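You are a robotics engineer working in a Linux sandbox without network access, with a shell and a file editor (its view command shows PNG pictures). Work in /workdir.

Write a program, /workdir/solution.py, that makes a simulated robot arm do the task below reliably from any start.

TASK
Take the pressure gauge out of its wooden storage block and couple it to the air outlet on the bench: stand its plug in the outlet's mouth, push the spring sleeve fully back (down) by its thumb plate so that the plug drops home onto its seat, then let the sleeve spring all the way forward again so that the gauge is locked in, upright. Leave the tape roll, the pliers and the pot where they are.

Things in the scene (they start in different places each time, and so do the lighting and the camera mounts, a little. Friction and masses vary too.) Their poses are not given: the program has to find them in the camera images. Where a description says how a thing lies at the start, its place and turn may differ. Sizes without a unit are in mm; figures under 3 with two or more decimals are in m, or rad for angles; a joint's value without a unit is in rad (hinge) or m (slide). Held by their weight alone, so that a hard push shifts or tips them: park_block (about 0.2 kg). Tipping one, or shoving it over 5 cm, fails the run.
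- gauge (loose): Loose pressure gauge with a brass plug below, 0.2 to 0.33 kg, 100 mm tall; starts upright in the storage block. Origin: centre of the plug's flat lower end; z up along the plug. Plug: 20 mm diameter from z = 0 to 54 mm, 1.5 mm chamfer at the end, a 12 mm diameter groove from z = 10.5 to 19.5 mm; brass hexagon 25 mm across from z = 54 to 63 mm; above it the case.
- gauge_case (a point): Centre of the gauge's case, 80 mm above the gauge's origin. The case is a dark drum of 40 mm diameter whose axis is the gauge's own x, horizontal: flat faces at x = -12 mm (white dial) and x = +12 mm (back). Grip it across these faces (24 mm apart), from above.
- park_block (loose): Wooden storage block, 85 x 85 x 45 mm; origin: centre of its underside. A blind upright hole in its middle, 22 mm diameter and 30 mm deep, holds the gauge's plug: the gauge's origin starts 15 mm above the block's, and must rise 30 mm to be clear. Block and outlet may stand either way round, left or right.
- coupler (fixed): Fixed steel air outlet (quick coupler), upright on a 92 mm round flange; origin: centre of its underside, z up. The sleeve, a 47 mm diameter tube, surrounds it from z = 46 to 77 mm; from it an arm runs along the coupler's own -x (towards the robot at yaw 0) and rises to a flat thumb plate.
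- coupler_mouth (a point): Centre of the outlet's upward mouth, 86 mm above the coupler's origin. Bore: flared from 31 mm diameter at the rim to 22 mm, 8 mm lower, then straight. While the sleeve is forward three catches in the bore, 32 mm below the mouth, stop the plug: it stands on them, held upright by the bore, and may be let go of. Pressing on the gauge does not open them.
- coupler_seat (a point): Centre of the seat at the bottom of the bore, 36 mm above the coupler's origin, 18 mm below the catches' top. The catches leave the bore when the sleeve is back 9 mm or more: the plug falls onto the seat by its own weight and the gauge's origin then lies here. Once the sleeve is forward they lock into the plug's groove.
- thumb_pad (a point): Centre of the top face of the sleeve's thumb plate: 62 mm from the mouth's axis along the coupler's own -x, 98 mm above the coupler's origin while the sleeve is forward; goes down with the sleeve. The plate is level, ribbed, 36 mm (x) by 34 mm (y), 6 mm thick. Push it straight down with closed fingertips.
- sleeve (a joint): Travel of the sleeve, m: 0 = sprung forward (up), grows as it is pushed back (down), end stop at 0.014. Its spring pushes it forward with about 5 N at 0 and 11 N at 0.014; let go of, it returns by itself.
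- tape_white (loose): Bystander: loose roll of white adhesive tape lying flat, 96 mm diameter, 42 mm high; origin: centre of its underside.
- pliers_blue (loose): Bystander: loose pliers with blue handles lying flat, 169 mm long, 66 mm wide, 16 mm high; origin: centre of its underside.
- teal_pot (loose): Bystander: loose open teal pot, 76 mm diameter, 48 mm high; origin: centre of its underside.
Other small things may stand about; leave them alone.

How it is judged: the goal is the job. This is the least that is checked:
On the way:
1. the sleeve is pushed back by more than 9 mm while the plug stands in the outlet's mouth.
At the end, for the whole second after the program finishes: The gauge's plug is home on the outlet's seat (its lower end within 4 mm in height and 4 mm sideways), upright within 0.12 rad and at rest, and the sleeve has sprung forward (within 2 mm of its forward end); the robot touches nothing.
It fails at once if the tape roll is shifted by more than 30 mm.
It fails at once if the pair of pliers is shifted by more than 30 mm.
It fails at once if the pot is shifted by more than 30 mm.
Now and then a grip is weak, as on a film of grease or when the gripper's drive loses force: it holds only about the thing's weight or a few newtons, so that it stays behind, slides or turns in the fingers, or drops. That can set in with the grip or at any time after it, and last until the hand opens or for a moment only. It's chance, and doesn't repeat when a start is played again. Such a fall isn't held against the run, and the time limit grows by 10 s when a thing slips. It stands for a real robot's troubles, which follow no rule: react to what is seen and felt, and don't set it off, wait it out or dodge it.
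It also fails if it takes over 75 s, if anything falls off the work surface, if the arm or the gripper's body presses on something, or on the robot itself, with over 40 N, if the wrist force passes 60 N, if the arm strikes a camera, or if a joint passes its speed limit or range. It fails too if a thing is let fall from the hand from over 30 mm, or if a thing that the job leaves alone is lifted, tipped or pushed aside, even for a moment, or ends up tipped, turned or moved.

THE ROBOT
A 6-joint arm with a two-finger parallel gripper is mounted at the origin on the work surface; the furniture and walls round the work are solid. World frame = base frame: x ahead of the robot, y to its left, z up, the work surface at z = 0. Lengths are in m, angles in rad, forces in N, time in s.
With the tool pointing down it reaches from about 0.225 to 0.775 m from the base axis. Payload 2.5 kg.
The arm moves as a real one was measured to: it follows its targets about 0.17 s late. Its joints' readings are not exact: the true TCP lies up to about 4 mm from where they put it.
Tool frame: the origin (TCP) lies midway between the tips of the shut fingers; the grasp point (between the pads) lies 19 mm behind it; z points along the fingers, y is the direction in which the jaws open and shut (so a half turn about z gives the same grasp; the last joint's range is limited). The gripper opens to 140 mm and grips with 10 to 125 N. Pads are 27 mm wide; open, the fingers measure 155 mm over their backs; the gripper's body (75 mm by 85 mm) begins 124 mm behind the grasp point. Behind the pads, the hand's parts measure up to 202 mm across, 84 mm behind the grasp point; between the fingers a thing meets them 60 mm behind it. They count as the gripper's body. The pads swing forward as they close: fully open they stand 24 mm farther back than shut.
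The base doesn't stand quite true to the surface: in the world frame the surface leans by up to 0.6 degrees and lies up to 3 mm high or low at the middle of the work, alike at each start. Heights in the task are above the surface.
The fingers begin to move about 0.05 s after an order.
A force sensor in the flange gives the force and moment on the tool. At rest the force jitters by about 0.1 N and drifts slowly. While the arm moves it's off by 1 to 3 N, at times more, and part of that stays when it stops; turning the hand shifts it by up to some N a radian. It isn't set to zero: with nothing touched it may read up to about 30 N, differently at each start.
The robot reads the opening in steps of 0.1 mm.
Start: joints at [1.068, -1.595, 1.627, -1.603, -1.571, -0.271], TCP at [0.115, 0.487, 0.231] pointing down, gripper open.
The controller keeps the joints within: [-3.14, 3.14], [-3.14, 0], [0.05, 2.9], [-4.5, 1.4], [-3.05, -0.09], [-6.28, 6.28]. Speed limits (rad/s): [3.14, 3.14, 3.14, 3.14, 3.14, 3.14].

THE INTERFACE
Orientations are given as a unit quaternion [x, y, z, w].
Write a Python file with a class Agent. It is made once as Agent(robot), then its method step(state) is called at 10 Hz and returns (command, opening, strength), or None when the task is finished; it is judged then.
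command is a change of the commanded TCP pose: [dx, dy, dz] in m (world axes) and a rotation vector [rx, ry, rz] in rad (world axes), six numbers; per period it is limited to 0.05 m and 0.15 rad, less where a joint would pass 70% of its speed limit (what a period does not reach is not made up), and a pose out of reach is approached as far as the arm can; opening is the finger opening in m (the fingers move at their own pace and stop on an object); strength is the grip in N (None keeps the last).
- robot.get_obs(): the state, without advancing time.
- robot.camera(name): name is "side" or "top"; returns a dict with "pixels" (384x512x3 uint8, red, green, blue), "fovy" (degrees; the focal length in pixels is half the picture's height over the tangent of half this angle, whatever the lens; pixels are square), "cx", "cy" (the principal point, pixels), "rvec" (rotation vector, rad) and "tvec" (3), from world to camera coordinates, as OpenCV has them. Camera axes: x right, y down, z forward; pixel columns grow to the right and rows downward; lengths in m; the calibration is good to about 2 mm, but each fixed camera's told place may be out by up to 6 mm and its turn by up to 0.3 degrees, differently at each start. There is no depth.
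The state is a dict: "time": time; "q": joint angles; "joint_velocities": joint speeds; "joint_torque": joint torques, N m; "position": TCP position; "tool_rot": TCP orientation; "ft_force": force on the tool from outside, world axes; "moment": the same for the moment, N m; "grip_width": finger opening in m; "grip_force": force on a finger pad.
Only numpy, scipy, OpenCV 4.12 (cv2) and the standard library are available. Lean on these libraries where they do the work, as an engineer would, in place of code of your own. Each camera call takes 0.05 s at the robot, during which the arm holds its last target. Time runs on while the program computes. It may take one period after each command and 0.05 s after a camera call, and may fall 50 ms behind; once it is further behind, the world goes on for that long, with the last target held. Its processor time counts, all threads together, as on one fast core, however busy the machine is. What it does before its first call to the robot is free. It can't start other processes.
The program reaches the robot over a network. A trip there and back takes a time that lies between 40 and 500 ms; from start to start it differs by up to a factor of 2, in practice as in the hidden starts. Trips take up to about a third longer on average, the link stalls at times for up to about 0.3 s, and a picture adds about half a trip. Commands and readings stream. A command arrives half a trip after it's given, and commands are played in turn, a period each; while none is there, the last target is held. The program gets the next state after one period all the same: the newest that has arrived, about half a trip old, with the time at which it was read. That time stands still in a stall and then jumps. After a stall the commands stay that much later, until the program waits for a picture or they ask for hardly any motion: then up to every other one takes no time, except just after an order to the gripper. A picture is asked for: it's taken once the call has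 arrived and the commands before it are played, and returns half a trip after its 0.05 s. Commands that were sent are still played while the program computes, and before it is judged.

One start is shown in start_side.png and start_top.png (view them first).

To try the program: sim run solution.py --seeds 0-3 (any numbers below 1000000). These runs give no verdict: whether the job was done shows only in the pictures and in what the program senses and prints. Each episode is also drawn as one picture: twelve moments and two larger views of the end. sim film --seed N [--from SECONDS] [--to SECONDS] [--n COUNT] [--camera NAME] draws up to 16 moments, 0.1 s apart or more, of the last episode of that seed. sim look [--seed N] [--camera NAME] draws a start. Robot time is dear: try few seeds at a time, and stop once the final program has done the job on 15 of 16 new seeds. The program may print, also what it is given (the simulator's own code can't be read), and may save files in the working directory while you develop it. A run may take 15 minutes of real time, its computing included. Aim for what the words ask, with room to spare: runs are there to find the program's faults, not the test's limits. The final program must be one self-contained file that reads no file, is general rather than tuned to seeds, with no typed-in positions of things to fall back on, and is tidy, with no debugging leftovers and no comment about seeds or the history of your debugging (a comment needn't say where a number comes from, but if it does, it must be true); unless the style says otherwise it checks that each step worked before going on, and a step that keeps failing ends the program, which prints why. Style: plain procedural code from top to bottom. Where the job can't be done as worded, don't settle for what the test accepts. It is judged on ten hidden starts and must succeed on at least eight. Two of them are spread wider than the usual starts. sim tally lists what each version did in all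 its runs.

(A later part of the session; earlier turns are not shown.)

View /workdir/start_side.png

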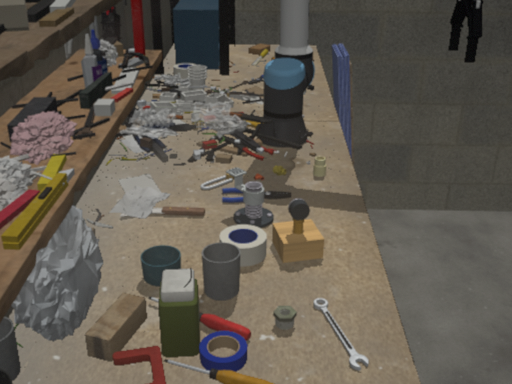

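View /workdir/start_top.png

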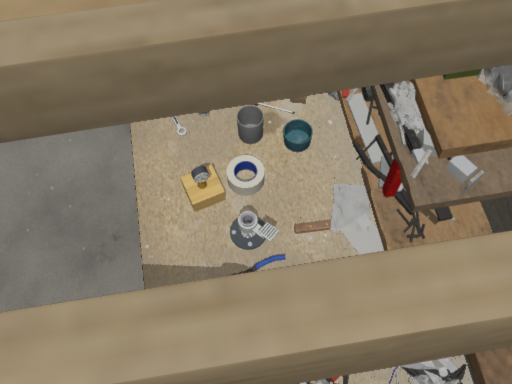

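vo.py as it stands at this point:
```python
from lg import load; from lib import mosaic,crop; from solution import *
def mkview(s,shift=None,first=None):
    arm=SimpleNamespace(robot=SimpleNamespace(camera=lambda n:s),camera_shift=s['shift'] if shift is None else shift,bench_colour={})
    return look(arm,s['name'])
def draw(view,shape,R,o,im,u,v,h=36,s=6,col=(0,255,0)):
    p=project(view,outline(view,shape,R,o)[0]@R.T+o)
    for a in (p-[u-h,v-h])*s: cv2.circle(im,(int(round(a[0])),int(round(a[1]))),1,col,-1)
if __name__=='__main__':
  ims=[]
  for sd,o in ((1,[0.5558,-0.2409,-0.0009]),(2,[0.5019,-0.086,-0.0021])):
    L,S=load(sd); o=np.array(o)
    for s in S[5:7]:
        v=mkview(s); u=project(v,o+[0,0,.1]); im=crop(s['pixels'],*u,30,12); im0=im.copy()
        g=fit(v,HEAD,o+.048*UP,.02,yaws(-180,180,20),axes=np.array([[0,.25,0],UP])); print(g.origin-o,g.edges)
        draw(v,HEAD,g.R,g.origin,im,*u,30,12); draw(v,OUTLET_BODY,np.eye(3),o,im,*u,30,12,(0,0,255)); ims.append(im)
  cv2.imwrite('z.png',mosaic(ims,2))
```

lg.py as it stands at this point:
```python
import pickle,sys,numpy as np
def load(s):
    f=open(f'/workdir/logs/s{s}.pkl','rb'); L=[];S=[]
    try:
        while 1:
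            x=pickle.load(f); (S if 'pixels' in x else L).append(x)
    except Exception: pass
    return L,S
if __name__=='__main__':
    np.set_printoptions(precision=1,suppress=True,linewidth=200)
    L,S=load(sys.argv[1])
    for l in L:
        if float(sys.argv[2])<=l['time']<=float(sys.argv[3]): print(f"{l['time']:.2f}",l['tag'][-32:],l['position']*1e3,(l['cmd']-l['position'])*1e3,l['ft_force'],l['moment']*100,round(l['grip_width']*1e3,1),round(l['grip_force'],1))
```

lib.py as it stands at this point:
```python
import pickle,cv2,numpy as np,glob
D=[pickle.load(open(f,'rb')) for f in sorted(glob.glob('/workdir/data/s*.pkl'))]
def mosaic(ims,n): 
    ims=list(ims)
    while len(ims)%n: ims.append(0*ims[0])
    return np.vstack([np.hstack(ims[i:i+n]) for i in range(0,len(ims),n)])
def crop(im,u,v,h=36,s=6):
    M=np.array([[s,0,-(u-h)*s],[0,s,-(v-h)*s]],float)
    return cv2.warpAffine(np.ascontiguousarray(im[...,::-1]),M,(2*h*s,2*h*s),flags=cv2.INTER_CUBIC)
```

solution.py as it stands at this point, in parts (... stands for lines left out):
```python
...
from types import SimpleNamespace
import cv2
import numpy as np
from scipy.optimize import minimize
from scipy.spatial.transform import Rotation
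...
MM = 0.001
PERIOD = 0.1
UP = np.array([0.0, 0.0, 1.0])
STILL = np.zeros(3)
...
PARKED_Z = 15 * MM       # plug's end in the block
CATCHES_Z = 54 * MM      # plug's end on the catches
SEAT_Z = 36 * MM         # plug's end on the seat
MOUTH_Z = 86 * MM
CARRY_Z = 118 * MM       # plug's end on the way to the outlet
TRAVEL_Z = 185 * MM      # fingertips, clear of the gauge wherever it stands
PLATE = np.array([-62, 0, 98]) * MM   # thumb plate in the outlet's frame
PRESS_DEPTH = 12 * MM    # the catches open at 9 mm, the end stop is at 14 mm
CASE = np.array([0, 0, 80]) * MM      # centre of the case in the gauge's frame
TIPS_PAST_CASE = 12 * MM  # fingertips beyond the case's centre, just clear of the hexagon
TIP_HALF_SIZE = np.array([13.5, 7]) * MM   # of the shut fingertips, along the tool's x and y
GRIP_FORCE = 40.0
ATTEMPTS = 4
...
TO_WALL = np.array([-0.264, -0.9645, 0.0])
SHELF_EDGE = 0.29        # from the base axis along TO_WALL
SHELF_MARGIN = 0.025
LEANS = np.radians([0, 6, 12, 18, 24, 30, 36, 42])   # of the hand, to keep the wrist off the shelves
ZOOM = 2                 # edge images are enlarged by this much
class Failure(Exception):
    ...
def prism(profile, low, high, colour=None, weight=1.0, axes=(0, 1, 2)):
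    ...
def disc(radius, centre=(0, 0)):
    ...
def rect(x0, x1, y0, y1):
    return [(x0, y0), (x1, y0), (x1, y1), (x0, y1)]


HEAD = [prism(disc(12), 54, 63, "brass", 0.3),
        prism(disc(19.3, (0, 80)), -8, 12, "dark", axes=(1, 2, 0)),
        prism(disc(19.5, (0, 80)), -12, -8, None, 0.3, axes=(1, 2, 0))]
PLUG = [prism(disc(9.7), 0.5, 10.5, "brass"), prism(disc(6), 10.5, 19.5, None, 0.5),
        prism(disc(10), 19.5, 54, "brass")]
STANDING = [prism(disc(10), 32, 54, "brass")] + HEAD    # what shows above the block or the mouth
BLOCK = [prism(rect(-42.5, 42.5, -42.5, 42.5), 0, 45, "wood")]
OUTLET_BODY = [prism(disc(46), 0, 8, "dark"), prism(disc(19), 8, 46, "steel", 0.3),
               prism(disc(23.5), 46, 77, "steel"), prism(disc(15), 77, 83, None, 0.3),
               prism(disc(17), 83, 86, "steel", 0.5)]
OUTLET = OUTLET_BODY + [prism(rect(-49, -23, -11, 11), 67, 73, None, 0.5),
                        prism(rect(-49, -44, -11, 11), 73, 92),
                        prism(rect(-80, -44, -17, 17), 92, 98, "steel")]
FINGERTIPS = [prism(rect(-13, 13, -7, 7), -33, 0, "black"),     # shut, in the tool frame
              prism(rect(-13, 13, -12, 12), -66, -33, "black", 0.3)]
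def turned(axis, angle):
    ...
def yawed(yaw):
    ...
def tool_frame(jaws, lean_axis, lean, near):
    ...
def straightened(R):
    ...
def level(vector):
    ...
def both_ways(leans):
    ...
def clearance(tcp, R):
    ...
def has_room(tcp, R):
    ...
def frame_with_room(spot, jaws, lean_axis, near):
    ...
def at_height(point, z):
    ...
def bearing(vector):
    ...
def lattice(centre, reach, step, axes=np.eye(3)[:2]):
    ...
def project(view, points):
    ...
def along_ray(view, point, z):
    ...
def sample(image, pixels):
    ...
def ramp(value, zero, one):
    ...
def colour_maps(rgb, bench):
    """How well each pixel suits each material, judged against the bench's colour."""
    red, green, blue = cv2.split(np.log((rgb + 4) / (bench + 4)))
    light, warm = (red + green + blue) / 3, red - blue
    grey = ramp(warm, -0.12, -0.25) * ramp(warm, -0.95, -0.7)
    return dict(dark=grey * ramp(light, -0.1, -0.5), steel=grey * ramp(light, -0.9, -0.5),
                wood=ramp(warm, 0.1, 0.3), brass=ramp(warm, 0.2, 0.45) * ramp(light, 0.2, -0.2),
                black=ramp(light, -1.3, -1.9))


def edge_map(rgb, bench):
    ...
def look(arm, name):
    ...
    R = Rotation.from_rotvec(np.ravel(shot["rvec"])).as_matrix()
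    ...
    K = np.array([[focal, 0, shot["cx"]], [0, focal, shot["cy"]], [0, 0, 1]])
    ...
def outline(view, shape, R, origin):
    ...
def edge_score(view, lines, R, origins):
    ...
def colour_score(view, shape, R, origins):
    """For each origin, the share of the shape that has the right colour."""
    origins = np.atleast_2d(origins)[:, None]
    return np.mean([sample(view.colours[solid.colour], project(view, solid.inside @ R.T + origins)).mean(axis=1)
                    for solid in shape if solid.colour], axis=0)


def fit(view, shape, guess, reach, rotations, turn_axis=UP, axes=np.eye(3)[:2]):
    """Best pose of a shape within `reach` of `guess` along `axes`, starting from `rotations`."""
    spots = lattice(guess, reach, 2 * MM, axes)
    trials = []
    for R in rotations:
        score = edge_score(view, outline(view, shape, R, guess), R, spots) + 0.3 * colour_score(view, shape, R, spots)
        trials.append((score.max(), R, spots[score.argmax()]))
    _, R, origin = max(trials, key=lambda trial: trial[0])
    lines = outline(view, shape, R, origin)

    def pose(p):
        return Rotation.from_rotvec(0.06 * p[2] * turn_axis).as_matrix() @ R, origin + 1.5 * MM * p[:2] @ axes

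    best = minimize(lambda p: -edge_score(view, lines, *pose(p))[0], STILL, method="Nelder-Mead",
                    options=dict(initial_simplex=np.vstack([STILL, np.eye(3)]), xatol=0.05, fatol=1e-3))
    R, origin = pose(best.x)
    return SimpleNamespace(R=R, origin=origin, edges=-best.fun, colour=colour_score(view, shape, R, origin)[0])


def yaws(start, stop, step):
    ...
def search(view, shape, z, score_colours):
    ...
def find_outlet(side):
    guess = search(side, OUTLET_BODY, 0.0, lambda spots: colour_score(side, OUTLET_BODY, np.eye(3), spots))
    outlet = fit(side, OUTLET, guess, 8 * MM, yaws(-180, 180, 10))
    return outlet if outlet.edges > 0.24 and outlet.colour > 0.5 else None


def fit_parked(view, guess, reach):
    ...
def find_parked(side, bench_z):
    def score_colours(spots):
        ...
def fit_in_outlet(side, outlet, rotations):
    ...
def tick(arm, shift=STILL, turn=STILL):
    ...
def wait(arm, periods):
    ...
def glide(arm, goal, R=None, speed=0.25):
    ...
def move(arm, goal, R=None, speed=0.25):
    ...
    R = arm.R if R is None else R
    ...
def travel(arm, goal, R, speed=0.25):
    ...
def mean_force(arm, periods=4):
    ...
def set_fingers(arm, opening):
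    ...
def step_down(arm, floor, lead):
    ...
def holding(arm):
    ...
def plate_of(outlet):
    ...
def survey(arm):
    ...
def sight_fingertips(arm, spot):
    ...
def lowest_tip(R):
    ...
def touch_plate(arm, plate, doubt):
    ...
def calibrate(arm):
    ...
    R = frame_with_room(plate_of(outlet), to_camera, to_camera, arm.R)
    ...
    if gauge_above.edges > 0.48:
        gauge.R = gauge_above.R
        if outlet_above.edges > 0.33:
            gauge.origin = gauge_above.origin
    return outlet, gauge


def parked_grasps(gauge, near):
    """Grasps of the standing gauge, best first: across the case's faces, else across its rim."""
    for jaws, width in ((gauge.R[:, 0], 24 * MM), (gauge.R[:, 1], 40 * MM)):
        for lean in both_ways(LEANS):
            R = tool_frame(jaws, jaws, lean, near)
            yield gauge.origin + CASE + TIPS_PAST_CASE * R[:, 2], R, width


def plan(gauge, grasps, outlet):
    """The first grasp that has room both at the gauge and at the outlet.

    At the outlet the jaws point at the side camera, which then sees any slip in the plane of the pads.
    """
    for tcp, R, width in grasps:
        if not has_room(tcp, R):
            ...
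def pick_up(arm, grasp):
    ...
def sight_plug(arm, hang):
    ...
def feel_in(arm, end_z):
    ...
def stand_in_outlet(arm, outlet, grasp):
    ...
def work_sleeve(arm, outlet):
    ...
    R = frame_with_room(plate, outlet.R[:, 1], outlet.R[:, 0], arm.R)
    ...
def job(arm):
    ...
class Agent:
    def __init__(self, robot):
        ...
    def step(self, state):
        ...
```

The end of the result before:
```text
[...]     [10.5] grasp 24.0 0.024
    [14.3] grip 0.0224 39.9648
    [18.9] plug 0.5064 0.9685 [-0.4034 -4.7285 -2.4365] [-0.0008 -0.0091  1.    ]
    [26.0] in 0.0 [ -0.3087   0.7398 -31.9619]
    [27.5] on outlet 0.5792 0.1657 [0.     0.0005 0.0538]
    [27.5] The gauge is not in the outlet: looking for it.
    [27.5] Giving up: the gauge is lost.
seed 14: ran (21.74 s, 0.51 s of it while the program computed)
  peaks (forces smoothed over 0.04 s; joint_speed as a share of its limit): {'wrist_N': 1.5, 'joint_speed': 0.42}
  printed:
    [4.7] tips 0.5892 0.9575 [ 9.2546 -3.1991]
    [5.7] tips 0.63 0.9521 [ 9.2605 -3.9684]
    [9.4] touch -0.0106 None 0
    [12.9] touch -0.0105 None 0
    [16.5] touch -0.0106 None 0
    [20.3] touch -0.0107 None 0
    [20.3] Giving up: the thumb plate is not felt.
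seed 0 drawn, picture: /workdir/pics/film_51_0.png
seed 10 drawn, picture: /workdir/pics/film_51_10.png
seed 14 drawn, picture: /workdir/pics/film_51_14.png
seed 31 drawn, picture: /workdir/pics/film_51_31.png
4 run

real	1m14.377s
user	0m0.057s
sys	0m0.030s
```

```bash
cd /workdir; python3 - <<'E'
from vo import *
ims=[]
for sd,k in ((10,2),(31,-1),(14,3),(31,4)):
    L,S=load(sd); s=S[k]; v=mkview(s); p=s['st']['position']; u=project(v,p-[0,0,.03]); im=crop(s['pixels'],*u,45,8); ims.append(im)
    a=project(v,p+[0,0,.015]).round().astype(int); print(sd,s['pixels'][a[1],a[0]], np.percentile(s['pixels'].reshape(-1,3),[.1,1],axis=0).tolist())
cv2.imwrite('z.png',mosaic(ims,2))
E
python3 lg.py 14 6.5 9.6; python3 lg.py 31 14 19 | cut -c1-110
```

View /workdir/z.png

View /workdir/pics/film_51_14.png

```text
10 [40 37 33] [[28.0, 26.0, 25.0], [34.0, 31.0, 29.0]]
31 [32 31 27] [[6.0, 7.0, 8.0], [13.0, 13.0, 14.0]]
14 [8 8 9] [[8.0, 8.0, 9.0], [16.0, 16.0, 15.0]]
31 [12 13 14] [[6.0, 6.0, 8.0], [13.0, 13.0, 14.0]]
6.58 calibrate/touch_plate/mean_force [ 497.9 -225.2  107.3] [-0.1  0.2 -0.3] [ 4.   2.6 -1.5] [ 1.1 -2.1 -4.6] 0.0 0.0
6.67 calibrate/touch_plate/mean_force [ 497.8 -225.   107.1] [-0.   0.1 -0.1] [ 3.7  2.8 -1.3] [-2.9 -0.9 -5. ] 0.0 0.0
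6.77 calibrate/touch_plate/mean_force [ 497.8 -225.   107. ] [-0.  0. -0.] [ 3.7  3.  -1.4] [-2.9 -0.8 -4.9] 0.0 0.0
6.88 calibrate/touch_plate/mean_force [ 497.8 -224.9  107. ] [-0.  0. -0.] [ 3.8  3.  -1.2] [-3.6 -1.  -4.1] 0.0 0.0
6.97 calibrate/touch_plate [ 497.8 -224.9  107. ] [-0.   0.  -1.2] [ 3.6  2.7 -1.2] [-0.5 -2.4 -4.2] 0.0 0.0
7.07 calibrate/touch_plate [ 497.8 -224.9  107. ] [-0.   0.  -2.3] [ 3.6  2.4 -1.5] [-1.5 -2.  -4.6] 0.0 0.0
7.16 calibrate/touch_plate [ 497.8 -224.9  107. ] [-0.   0.  -3.5] [ 4.   2.8 -1.4] [-1.7 -0.6 -4.9] 0.0 0.0
7.26 calibrate/touch_plate [ 497.8 -225.   106.5] [-0.   0.  -3.5] [ 3.8  2.7 -1.4] [-1.4 -0.6 -3.4] 0.0 0.0
7.37 calibrate/touch_plate [ 497.8 -224.9  105.5] [-0.   0.  -3.5] [ 3.6  2.8 -1.3] [-0.5  0.  -3.9] 0.0 0.0
7.47 calibrate/touch_plate [ 497.8 -224.9  104.4] [ 0.  -0.  -3.5] [ 3.7  2.8 -1.5] [-2.3 -0.8 -6.5] 0.0 0.0
7.58 calibrate/touch_plate [ 497.8 -224.9  103.5] [ 0.  -0.  -3.5] [ 3.5  3.1 -1.8] [-3.4 -1.3 -6. ] 0.0 0.0
7.62 calibrate/touch_plate [ 497.8 -224.9  103.1] [ 0.   0.  -3.5] [ 3.   3.  -1.8] [-0.3 -2.8 -4.6] 0.0 0.0
7.78 calibrate/touch_plate [ 497.8 -224.9  101.7] [-0.   0.  -3.2] [ 3.5  3.  -1.6] [-1.2 -2.1 -4.9] 0.0 0.0
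7.88 calibrate/touch_plate [ 497.8 -224.9  100.7] [ 0.  -0.  -3.4] [ 3.2  2.8 -1.3] [-2.7 -1.1 -4.8] 0.0 0.0
7.97 calibrate/touch_plate [ 497.8 -224.9  100. ] [ 0.  -0.  -3.5] [ 3.9  3.  -1.3] [-1.5 -1.1 -3.6] 0.0 0.0
8.07 calibrate/touch_plate [ 497.8 -224.9   99.2] [-0.   0.  -3.5] [ 4.1  3.3 -0.9] [-2.5 -1.2 -4.8] 0.0 0.0
8.17 calibrate/touch_plate [ 497.8 -224.9   98.2] [-0.   0.  -3.5] [ 4.   3.4 -0.8] [-2.1  0.4 -4.6] 0.0 0.0
8.27 calibrate/touch_plate [ 497.8 -224.9   97.2] [ 0.  -0.  -3.5] [ 3.3  3.3 -1.2] [-2.4 -1.3 -4.5] 0.0 0.0
8.37 calibrate/touch_plate [ 497.8 -224.9   96.4] [ 0.   0.  -3.5] [ 3.   2.9 -0.4] [-2.7  0.5 -5.6] 0.0 0.0
8.47 calibrate/touch_plate [ 497.8 -224.9   95.5] [-0.   0.  -3.5] [ 2.7  3.4 -0.5] [-2.1  0.3 -5.9] 0.0 0.0
8.57 calibrate/touch_plate [ 497.8 -224.9   94.5] [-0.   0.  -3.5] [ 3.7  3.3 -1.1] [-3.   0.6 -6.1] 0.0 0.0
8.67 calibrate/touch_plate [ 497.8 -224.9   93.6] [ 0.  -0.  -3.5] [ 3.6  3.3 -0.8] [-1.3  0.7 -5.9] 0.0 0.0
8.74 calibrate/touch_plate [ 497.8 -224.9   92.9] [ 0.   0.  -3.5] [ 4.   3.1 -0.6] [-2.6  0.  -6.2] 0.0 0.0
8.87 calibrate/touch_plate [ 497.8 -224.9   91.8] [-0.   0.  -3.5] [ 3.3  3.  -1.3] [-3.8 -0.8 -6.2] 0.0 0.0
8.97 calibrate/touch_plate [ 497.8 -224.9   90.8] [ 0.   0.  -3.5] [ 3.5  3.3 -1.3] [-1.9  0.9 -4.9] 0.0 0.0
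9.07 calibrate/touch_plate [ 497.8 -224.9   90. ] [-0.  0. -3.] [ 3.8  3.3 -1.2] [-1.3  0.4 -5.3] 0.0 0.0
9.18 calibrate/touch_plate [ 497.8 -224.9   89. ] [-0.  0. -2.] [ 4.3  3.1 -1. ] [-1.1  0.4 -4. ] 0.0 0.0
9.27 calibrate/touch_plate [ 497.8 -224.9   88.1] [ 0.   0.  -1.1] [ 3.4  3.1 -1. ] [-2.2  0.7 -5.8] 0.0 0.0
9.37 calibrate/touch_plate/move/glide [ 497.8 -224.9   87.4] [ 0.  -0.   4.6] [ 3.5  2.8 -1.3] [-2.4 -0.7 -4.7] 0.0 0.0
9.47 calibrate/touch_plate/move/glide [ 497.8 -224.9   87.1] [ 0.  -0.  14.9] [ 3.9  2.7 -1. ] [-2.3  1.6 -5.1] 0.0 0.0
9.57 calibrate/touch_plate/move/glide [ 497.7 -224.9   87.2] [ 0.1 -0.1 19.8] [ 3.5  2.9 -1.1] [-2.4 -0.1 -3.7] 0.0 0.0
14.02 pick_up/set_fingers [ 505.4 -108.9   82.9] [ 0.  0. -0.] [-7.1 -3.8  1.6] [-80.  -16.3  -8.5] 28.1 0.0
14.11 pick_up/set_fingers [ 505.4 -109.    83. ] [ 0.   0.  -0.1] [-7.3 -3.6  2.2] [-70.1   9.8  -1.1] 23.0 27
14.22 pick_up/set_fingers [ 505.4 -109.    83. ] [ 0.   0.  -0.1] [-7.2 -3.6  3.8] [-63.6  11.6  -1.4] 22.4 40
14.31 pick_up/glide [ 505.4 -109.    83. ] [0.  0.  2.5] [-7.5 -3.1  3.3] [-65.4  10.9  -0.7] 22.4 40.0
14.42 pick_up/glide [ 505.4 -109.    83. ] [0.  0.  9.8] [-7.6 -3.4  3. ] [-62.2  12.3   1.1] 22.4 40.0
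14.53 pick_up/glide [ 505.4 -109.    83. ] [ 0.   0.  21.4] [-7.6 -3.2  3.3] [-63.7  12.3   0.1] 22.4 40.0
14.62 pick_up/glide [ 505.4 -109.    83. ] [ 0.   0.  35.9] [-7.4 -3.3  3. ] [-65.2   7.8  -1.3] 22.4 40.0
14.72 pick_up/glide [ 505.3 -108.9   83.4] [ 0.1 -0.  51.5] [-7.1 -2.9 -2.6] [-125.3  -34.3  -11. ] 22.4 39.5
14.82 pick_up/glide [ 505.2 -108.9   86.4] [ 0.2 -0.1 64.7] [-6.9 -3.1 -3.3] [-127.7  -34.1   -9.3] 22.4 39.5
14.93 pick_up/glide [ 505.2 -108.9   94. ] [ 0.2 -0.  71.6] [-7.2 -3.7 -3.2] [-127.1  -33.9  -10. ] 22.4 39.5
15.00 pick_up/glide [ 505.3 -108.9  101.8] [ 0.1 -0.  75.3] [-6.5 -2.6 -3.3] [-121.6  -33.6   -9.6] 22.4 39.5
15.12 pick_up/glide [ 505.4 -109.   117.4] [ 0.   0.1 67.1] [-6.2 -3.9 -2.6] [-123.4  -35.   -10.8] 22.4 39.5
15.22 pick_up/glide [ 505.5 -109.1  133.9] [-0.1  0.2 53.2] [-8.3 -2.9 -3. ] [-121.3  -32.3   -9.8] 22.4 39.5
15.32 stand_in_outlet/travel/glide [ 505.5 -109.1  149.3] [-0.1 -0.5 37.8] [-7.  -3.2 -0.7] [-119.4  -33.6   -
15.42 stand_in_outlet/travel/glide [ 505.6 -109.1  162.2] [ 0.2 -2.6 24.9] [-6.6 -3.2 -2.4] [-119.8  -32.1  -1
15.52 stand_in_outlet/travel/glide [ 505.5 -109.1  173.6] [ 0.7 -6.  13.4] [-6.8 -3.2 -2.9] [-117.5  -30.8   -
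15.62 stand_in_outlet/travel/glide [ 505.5 -109.1  181.3] [  1.3 -10.8   5.8] [-7.  -3.1 -2. ] [-115.9  -30.2 
15.70 stand_in_outlet/travel/glide [ 505.4 -109.2  184.6] [  2.2 -16.7   2.4] [-7.  -3.7 -1.8] [-116.   -30.5 
15.82 stand_in_outlet/travel/glide [ 505.5 -110.1  186.3] [  3.1 -23.    0.7] [-7.1 -3.4 -3. ] [-116.5  -32.8 
15.92 stand_in_outlet/travel/glide [ 505.7 -112.   186.7] [  4.  -29.5   0.3] [-7.2 -3.3 -3. ] [-116.2  -33.4 
16.02 stand_in_outlet/travel/glide [ 506.1 -115.5  186.8] [  4.8 -35.4   0.2] [-7.1 -2.6 -1.8] [-114.7  -37.  
16.11 stand_in_outlet/travel/glide [ 506.7 -119.3  186.9] [  5.7 -42.1   0.2] [-7.2 -2.9 -2.3] [-115.1  -41.7 
16.23 stand_in_outlet/travel/glide [ 507.6 -126.1  186.9] [  6.3 -46.6   0.2] [-6.6 -2.6 -2.2] [-111.9  -48.3 
16.32 stand_in_outlet/travel/glide [ 508.5 -133.2  186.9] [  7.  -51.5   0.2] [-7.9 -2.3 -2.7] [-107.9  -54.8 
16.43 stand_in_outlet/travel/glide [ 509.6 -141.5  186.8] [  7.6 -56.    0.2] [-8.  -2.3 -2. ] [-101.5  -62.1 
16.52 stand_in_outlet/travel/glide [ 510.7 -150.   186.8] [  8.2 -60.7   0.2] [-6.5 -2.7 -2.3] [-96.3 -71.6 -1
16.62 stand_in_outlet/travel/glide [ 512.1 -160.2  186.8] [  8.7 -64.1   0.3] [-6.  -3.1 -2.4] [-87.5 -82.7 -1
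16.72 stand_in_outlet/travel/glide [ 513.6 -171.3  186.7] [  9.1 -66.9   0.3] [-6.4 -3.2 -2.3] [-77.7 -89.1 -1
16.81 stand_in_outlet/travel/glide [ 515.  -182.2  186.6] [  9.5 -70.1   0.4] [-7.8 -3.1 -2.1] [-65.9 -95.6 -1
16.93 stand_in_outlet/travel/glide [ 516.9 -196.9  186.5] [  9.5 -69.5   0.5] [-9.  -2.9 -2.1] [ -53.9 -105.3 
17.02 stand_in_outlet/travel/glide [ 518.5 -208.9  186.5] [  9.8 -71.4   0.6] [-8.6 -2.9 -3.1] [ -39.6 -109.3 
17.12 stand_in_outlet/travel/glide [ 520.3 -222.4  186.3] [  9.8 -71.6   0.7] [-7.7 -3.2 -2.9] [ -25.1 -112.2 
17.22 stand_in_outlet/travel/glide [ 522.2 -236.2  186.3] [  9.6 -71.    0.8] [-9.4 -2.4 -3.3] [  -7.1 -113.6 
17.32 stand_in_outlet/travel/glide [ 524.2 -250.2  186.2] [  9.4 -69.8   0.8] [-8.5 -2.5 -2.1] [   8.7 -113.1 
17.42 stand_in_outlet/travel/glide [ 526.1 -264.2  186.2] [  9.  -67.8   0.9] [-7.7 -2.6 -1.8] [  23.7 -111.8 
17.52 stand_in_outlet/travel/glide [ 528.1 -278.1  186.2] [  8.6 -65.3   0.9] [-7.1 -3.1 -3.2] [  37.8 -105.4 
17.62 stand_in_outlet/travel/glide [ 530.  -291.7  186.2] [  8.1 -62.    0.9] [-8.9 -3.6 -0.9] [  53.9 -101.4 
17.72 stand_in_outlet/travel/glide [ 531.9 -304.9  186.2] [  7.5 -58.3   0.9] [-9.2 -3.6 -1.8] [ 66.5 -93.5  -
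17.82 stand_in_outlet/travel/glide [ 533.6 -317.6  186.2] [  6.8 -53.9   0.8] [-8.9 -3.5 -1.2] [ 76.8 -82.    
17.89 stand_in_outlet/travel/glide [ 534.8 -326.8  186.2] [  6.6 -52.1   0.8] [-8.5 -3.6 -2.5] [ 84.1 -74.    
18.02 stand_in_outlet/travel/glide [ 536.8 -342.   186.2] [  5.4 -42.9   0.8] [-9.6 -3.7 -2.3] [ 94.8 -59.4   
18.11 stand_in_outlet/travel/glide [ 537.9 -350.7  186.2] [  4.9 -38.9   0.8] [-7.9 -3.7 -2.7] [101.5 -52.    
18.22 stand_in_outlet/travel/glide [ 539.2 -361.   186.3] [  4.1 -31.9   0.8] [-9.  -3.  -1.9] [106.  -40.3   
18.31 stand_in_outlet/travel/glide [ 540.2 -368.9  186.3] [  3.4 -26.2   0.7] [-8.6 -3.9 -2. ] [108.4 -29.5   
18.42 stand_in_outlet/travel/glide [ 541.2 -376.9  186.4] [  2.5 -18.8   0.7] [-8.5 -3.6 -2.4] [112.2 -22.2   
18.52 stand_in_outlet/move/glide [ 542.  -383.6  186.4] [  1.7 -12.2   0.6] [-8.  -4.4 -1.8] [113.7 -15.1   7.
18.62 stand_in_outlet/move/glide [ 542.6 -388.4  186.4] [ 1.1 -7.4  0.6] [-7.7 -4.5 -2.3] [115.   -6.9   7. ] 
18.71 stand_in_outlet/move [ 543.  -391.4  186.5] [ 0.7 -4.4  0.6] [-8.3 -3.8 -1.6] [114.   -5.6   6.8] 22.4 3
18.79 stand_in_outlet/move [ 543.2 -393.5  186.6] [ 0.4 -2.2  0.5] [-9.6 -4.4 -1.4] [112.9  -0.4   6.6] 22.4 3
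18.93 stand_in_outlet/move/glide [ 543.4 -395.   186.5] [ 0.3 -0.2 -2. ] [-8.9 -4.3 -1.4] [115.9   0.1   8.5]
```

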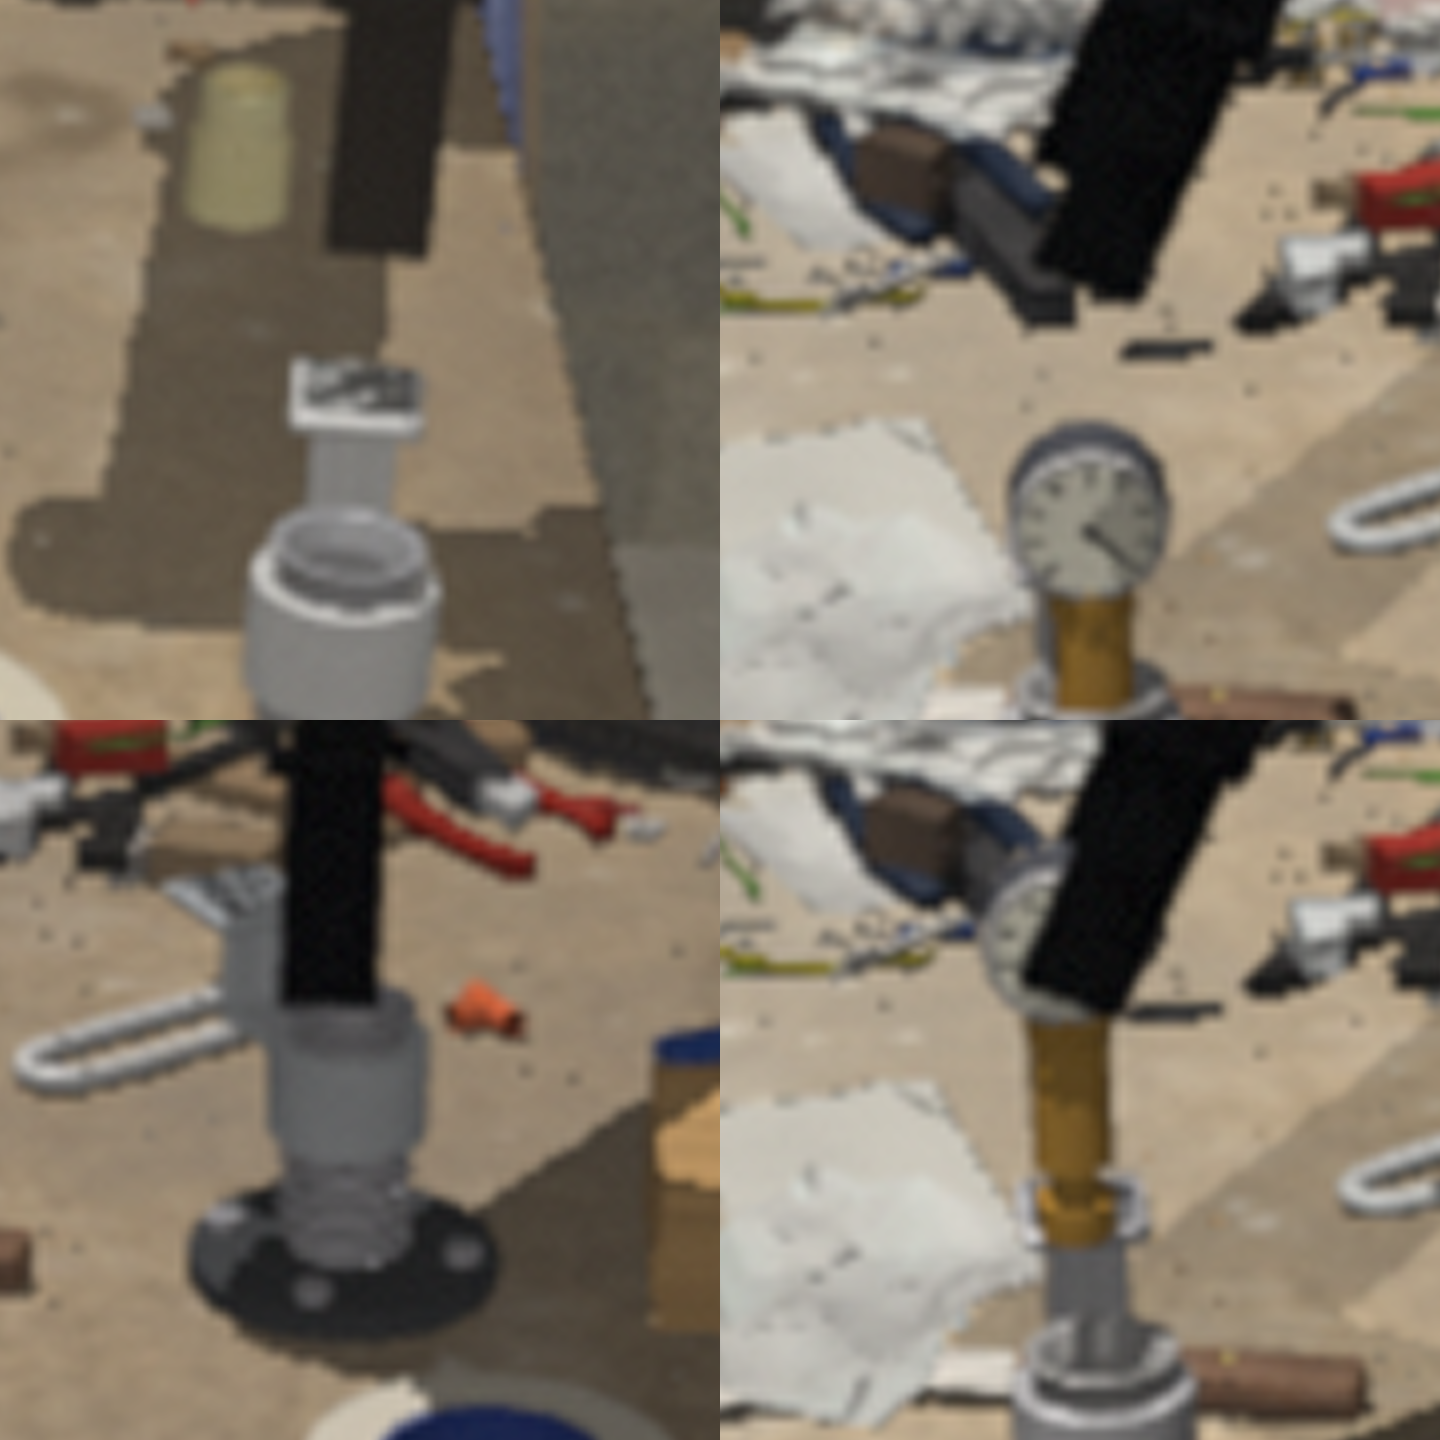

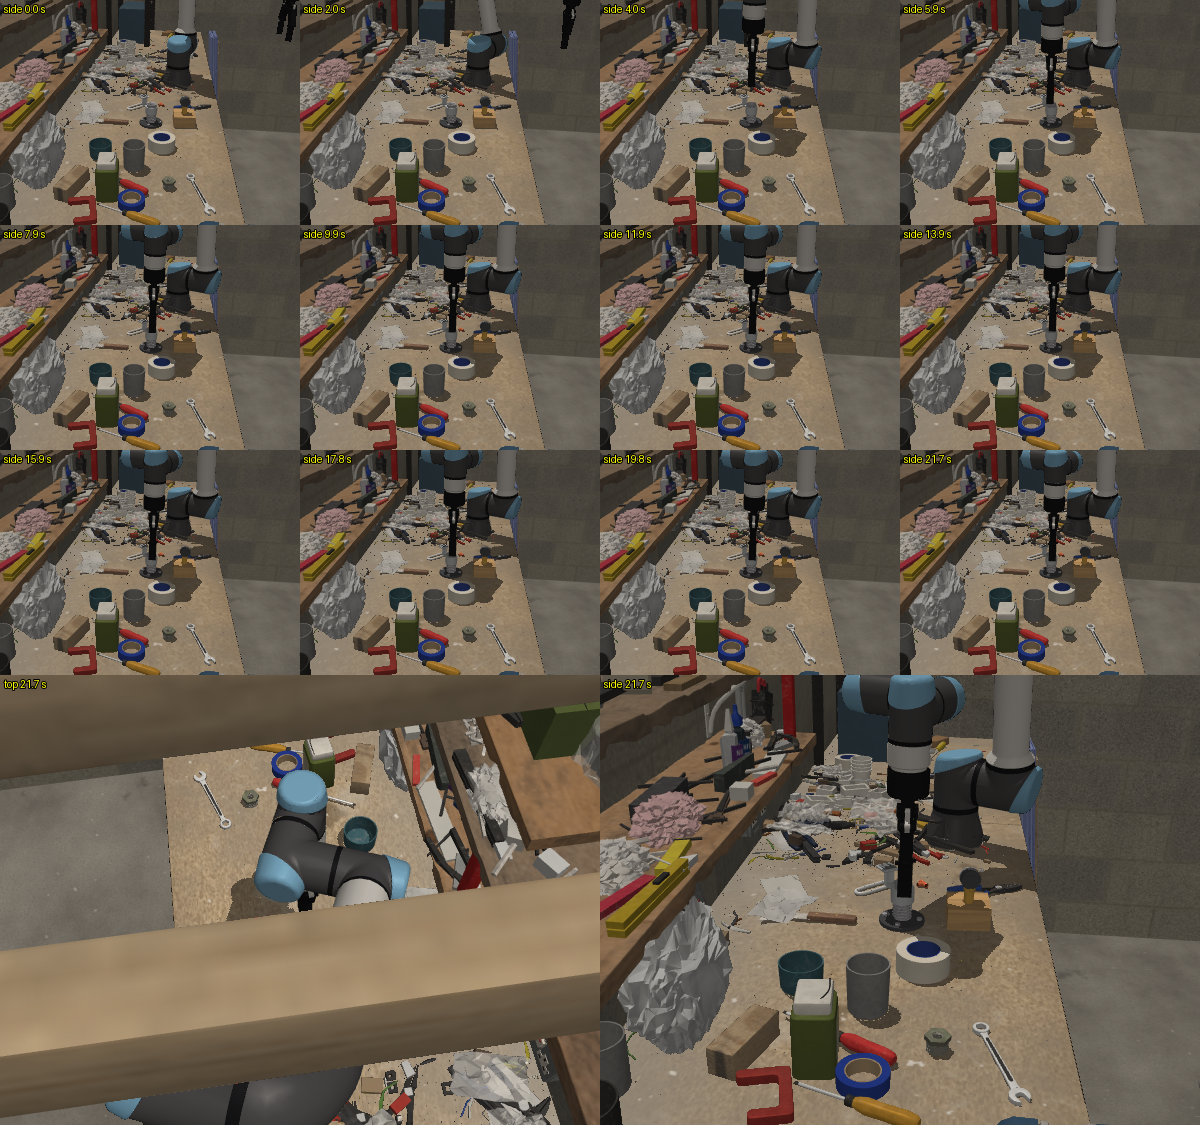

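```bash
cd /workdir; python3 - <<'E'
s=open('solution.py').read()
s=s.replace('''    red, green, blue = cv2.split(np.log((rgb + 4) / (bench + 4)))
''','''    haze = np.percentile(rgb[::3, ::3].reshape(-1, 3), 0.1, axis=0).astype(np.float32)
    red, green, blue = cv2.split(np.log((np.maximum(rgb - haze, 0) + 12) / (bench - haze + 12)))
''')
s=s.replace("black=ramp(light, -1.3, -1.9)","black=ramp(light, -1.1, -1.7)")
s=s.replace('prism(rect(-80, -44, -17, 17), 92, 98, "steel")','prism(rect(-80, -44, -17, 17), 92, 98)')
a=s.index("def fit(view"); b=s.index("def yaws")
s=s[:a]+'''def refine(view, shape, R, origin, turn_axis, axes):
    """Nudge a pose along two axes and about a third until the outline fits best."""
    lines = outline(view, shape, R, origin)

    def pose(p):
        return turned(turn_axis, 0.06 * p[2]) @ R, origin + 1.5 * MM * p[:2] @ axes

    best = minimize(lambda p: -edge_score(view, lines, *pose(p))[0], STILL, method="Nelder-Mead",
                    options=dict(initial_simplex=np.vstack([STILL, np.eye(3)]), xatol=0.05, fatol=1e-3))
    found = SimpleNamespace(edges=-best.fun)
    found.R, found.origin = pose(best.x)
    found.colour = colour_score(view, shape, found.R, found.origin)[0]
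    return found


def fit(view, shape, guess, reach, rotations, turn_axis=UP, axes=np.eye(3)[:2]):
    """Best pose of a shape within `reach` of `guess` along `axes`, starting from `rotations`."""
    spots = lattice(guess, reach, 2 * MM, axes)
    trials = []
    for R in rotations:
        score = edge_score(view, outline(view, shape, R, guess), R, spots) + 0.3 * colour_score(view, shape, R, spots)
        trials.append((score.max(), R, spots[score.argmax()]))
    trials.sort(key=lambda trial: -trial[0])
    fits = [refine(view, shape, R, origin, turn_axis, axes) for _, R, origin in trials[:3]]
    return max(fits, key=lambda found: found.edges + 0.3 * found.colour)


'''+s[b:]
s=s.replace("OUTLET, guess, 8 * MM, yaws(-180, 180, 10))","OUTLET, guess, 8 * MM, yaws(-180, 180, 5))")
# least rotation between the two lean directions
a=s.index("def parked_grasps"); b=s.index("def plan(")
s=s[:a]+'''def parked_grasps(gauge, near):
    """Grasps of the standing gauge, best first: across the case's faces, else across its rim."""
    for jaws, width in ((gauge.R[:, 0], 24 * MM), (gauge.R[:, 1], 40 * MM)):
        away_from_wall = jaws if np.cross(UP, jaws) @ TO_WALL > 0 else -jaws
        for lean in both_ways(LEANS):
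            R = tool_frame(jaws, away_from_wall, lean, near)
            yield gauge.origin + CASE + TIPS_PAST_CASE * R[:, 2], R, width


'''+s[b:]
open('solution.py','w').write(s)
E
cat > t3.py <<'E'
from vo import *; from lib import D; import pickle,time,solution
solution.print=lambda *a:None
res=pickle.load(open('res.pkl','rb')); Z=dict(side=STILL,top=STILL)
for i,d in enumerate(D):
    t=time.time(); v=mkview(dict(d['side'],name='side'),Z); o=find_outlet(v); g=find_parked(v,0); t=time.time()-t
    yo=np.degrees(bearing(o.R[:,0])); alt=fit(v,OUTLET,o.origin,.004,yaws(yo+30,yo+331,5))
    e=fit(v,HEAD,o.origin+.048*UP,.02,yaws(-180,180,20),axes=np.array([[0,.25,0],UP]))
    print(i,f'o {o.edges:.2f} alt {alt.edges:.2f} col {o.colour:.2f} yaw {yo:.0f} ({np.degrees(res[i]["o"][0][2]):.0f})',np.round((o.origin[:2]-res[i]['o'][0][:2])*1e3),
      f'| g {g.edges:.2f} {g.colour:.2f} yaw {np.degrees(bearing(g.R[:,0])):.0f} ({np.degrees(res[i]["g"][1][2]):.0f})',np.round((g.origin[:2]-res[i]['g'][0][:2])*1e3),f'| empty {e.edges:.2f} {e.colour:.2f} | {t:.2f}s')
E
OMP_NUM_THREADS=1 python3 t3.py; python3 -c "
from solution import *
print(tool_frame(np.array([1.,0,0]),np.array([-1.,0,0]),.3,np.eye(3))[:,2], np.cross(UP,[-1,0,0])@TO_WALL)"
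```

```text
0 o 0.34 alt 0.30 col 0.92 yaw -28 (-29) [ 5. -1.] | g 0.61 0.74 yaw 36 (36) [-0. -0.] | empty 0.21 0.10 | 0.74s
1 o 0.31 alt 0.28 col 0.90 yaw 31 (29) [-1.  0.] | g 0.55 0.82 yaw 148 (-33) [ 0. -0.] | empty 0.17 0.00 | 0.58s
2 o 0.47 alt 0.37 col 0.94 yaw -24 (-24) [0. 0.] | g 0.42 0.85 yaw 170 (-4) [ 5. -1.] | empty 0.24 0.07 | 0.60s
3 o 0.32 alt 0.25 col 0.91 yaw 5 (6) [ 3. -1.] | g 0.50 0.82 yaw 142 (-38) [-3.  1.] | empty 0.27 0.28 | 0.59s
4 o 0.50 alt 0.44 col 0.92 yaw -24 (-24) [ 1. -0.] | g 0.55 0.64 yaw 169 (-11) [-1.  0.] | empty 0.25 0.13 | 0.62s
5 o 0.37 alt 0.30 col 0.80 yaw -11 (-12) [0. 0.] | g 0.64 0.82 yaw 155 (-27) [-1. -0.] | empty 0.19 0.33 | 0.63s
6 o 0.35 alt 0.26 col 0.85 yaw -6 (-6) [-0. -0.] | g 0.60 0.73 yaw -28 (-25) [-0.  0.] | empty 0.23 0.00 | 0.58s
7 o 0.32 alt 0.28 col 0.81 yaw -16 (-16) [-3.  0.] | g 0.61 0.33 yaw -16 (75) [-2.  1.] | empty 0.19 0.35 | 0.64s
8 o 0.39 alt 0.35 col 0.93 yaw 20 (20) [ 0. -0.] | g 0.52 0.44 yaw -37 (-39) [ 1. -0.] | empty 0.20 0.00 | 0.62s
9 o 0.43 alt 0.38 col 0.89 yaw 20 (19) [ 0. -0.] | g 0.59 0.55 yaw -4 (-5) [-2.  0.] | empty 0.22 0.00 | 0.69s
10 o 0.50 alt 0.42 col 0.92 yaw -19 (-19) [ 1. -1.] | g 0.56 0.56 yaw 1 (4) [-1.  0.] | empty 0.24 0.01 | 0.64s
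11 o 0.46 alt 0.37 col 0.83 yaw -29 (-28) [ 0. -0.] | g 0.51 0.66 yaw -1 (-12) [ 3. -0.] | empty 0.27 0.00 | 0.65s
12 o 0.39 alt 0.33 col 0.95 yaw -19 (-19) [ 0. -0.] | g 0.61 0.77 yaw -64 (-64) [0. 0.] | empty 0.25 0.16 | 0.63s
13 o 0.35 alt 0.34 col 0.97 yaw -14 (-13) [-6.  1.] | g 0.54 0.73 yaw -46 (-46) [ 2. -1.] | empty 0.27 0.19 | 0.61s
14 o 0.41 alt 0.40 col 0.96 yaw 26 (25) [ 1. -0.] | g 0.53 0.87 yaw 175 (-2) [ 4. -1.] | empty 0.27 0.00 | 0.62s
15 o 0.37 alt 0.27 col 0.89 yaw -27 (-27) [-1.  0.] | g 0.59 0.83 yaw 166 (-12) [-2.  0.] | empty 0.26 0.21 | 0.61s
16 o 0.47 alt 0.38 col 0.93 yaw -8 (-8) [ 0. -0.] | g 0.56 0.78 yaw 2 (3) [-1.  1.] | empty 0.36 0.29 | 0.72s
17 o 0.47 alt 0.38 col 0.92 yaw -7 (-7) [ 0. -0.] | g 0.57 0.74 yaw -13 (-11) [-1.  0.] | empty 0.20 0.00 | 0.61s
18 o 0.46 alt 0.45 col 0.98 yaw -24 (-24) [ 1. -0.] | g 0.57 0.77 yaw 47 (47) [1. 0.] | empty 0.21 0.25 | 0.60s
19 o 0.47 alt 0.43 col 0.96 yaw -26 (-27) [ 0. -0.] | g 0.57 0.84 yaw 160 (-22) [-1.  1.] | empty 0.23 0.00 | 0.65s
20 o 0.31 alt 0.26 col 0.90 yaw 3 (3) [-1.  0.] | g 0.55 0.86 yaw 166 (-13) [ 2. -1.] | empty 0.23 0.07 | 0.63s
21 o 0.50 alt 0.41 col 0.90 yaw -23 (-23) [ 1. -0.] | g 0.56 0.85 yaw -171 (10) [-1. -0.] | empty 0.26 0.22 | 0.63s
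22 o 0.44 alt 0.43 col 0.94 yaw 9 (11) [ 1. -0.] | g 0.60 0.48 yaw 9 (9) [ 1. -0.] | empty 0.22 0.00 | 0.59s
23 o 0.43 alt 0.36 col 0.92 yaw -23 (-23) [-0.  0.] | g 0.52 0.84 yaw 171 (-9) [ 2. -0.] | empty 0.25 0.04 | 0.58s
24 o 0.38 alt 0.32 col 0.92 yaw 1 (1) [ 1. -0.] | g 0.52 0.77 yaw 32 (31) [-0.  1.] | empty 0.23 0.26 | 0.62s
25 o 0.45 alt 0.36 col 0.89 yaw -7 (-7) [ 0. -0.] | g 0.42 0.82 yaw 173 (-14) [ 3. -1.] | empty 0.30 0.01 | 0.59s
26 o 0.46 alt 0.42 col 0.96 yaw 16 (16) [ 0. -0.] | g 0.59 0.83 yaw -169 (12) [-1.  0.] | empty 0.20 0.00 | 0.64s
27 o 0.44 alt 0.37 col 0.96 yaw -10 (-10) [0. 0.] | g 0.58 0.76 yaw 3 (4) [-1.  0.] | empty 0.27 0.24 | 0.58s
28 o 0.52 alt 0.43 col 0.93 yaw -27 (-27) [0. 0.] | g 0.55 0.81 yaw 74 (72) [-2.  1.] | empty 0.27 0.09 | 0.60s
29 o 0.46 alt 0.37 col 0.88 yaw -12 (-12) [0. 0.] | g 0.53 0.56 yaw 27 (29) [1. 0.] | empty 0.27 0.00 | 0.58s
30 o 0.36 alt 0.32 col 0.88 yaw 5 (5) [ 0. -0.] | g 0.54 0.85 yaw 180 (2) [-1. -0.] | empty 0.20 0.00 | 0.59s
31 o 0.36 alt 0.28 col 0.92 yaw -1 (-1) [-0.  0.] | g 0.53 0.75 yaw 19 (75) [1. 1.] | empty 0.27 0.29 | 0.55s
32 o 0.49 alt 0.42 col 0.83 yaw -10 (-9) [ 2. -1.] | g 0.55 0.68 yaw 176 (-7) [0. 0.] | empty 0.32 0.19 | 0.59s
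33 o 0.44 alt 0.36 col 0.79 yaw -13 (-13) [ 1. -0.] | g 0.54 0.71 yaw 163 (-15) [0. 1.] | empty 0.26 0.10 | 0.58s
34 o 0.44 alt 0.42 col 0.93 yaw 12 (12) [ 1. -0.] | g 0.61 0.47 yaw 23 (23) [-0.  0.] | empty 0.29 0.00 | 0.54s
35 o 0.33 alt 0.29 col 0.96 yaw 29 (28) [ 1. -0.] | g 0.54 0.78 yaw 53 (52) [-1. -1.] | empty 0.18 0.00 | 0.58s
36 o 0.43 alt 0.37 col 0.93 yaw -5 (-4) [ 0. -0.] | g 0.52 0.72 yaw 56 (56) [0. 0.] | empty 0.18 0.18 | 0.58s
37 o 0.40 alt 0.35 col 0.95 yaw 14 (14) [ 0. -0.] | g 0.57 0.62 yaw 157 (-25) [ 2. -1.] | empty 0.23 0.00 | 0.57s
38 o 0.47 alt 0.42 col 0.78 yaw 9 (9) [ 3. -1.] | g 0.59 0.83 yaw 176 (-3) [-2.  1.] | empty 0.30 0.00 | 0.58s
39 o 0.44 alt 0.41 col 0.93 yaw -11 (-11) [1. 0.] | g 0.59 0.48 yaw -32 (-34) [-1.  1.] | empty 0.28 0.10 | 0.57s
[ 0.         -0.29552021 -0.95533649] 0.9645
```

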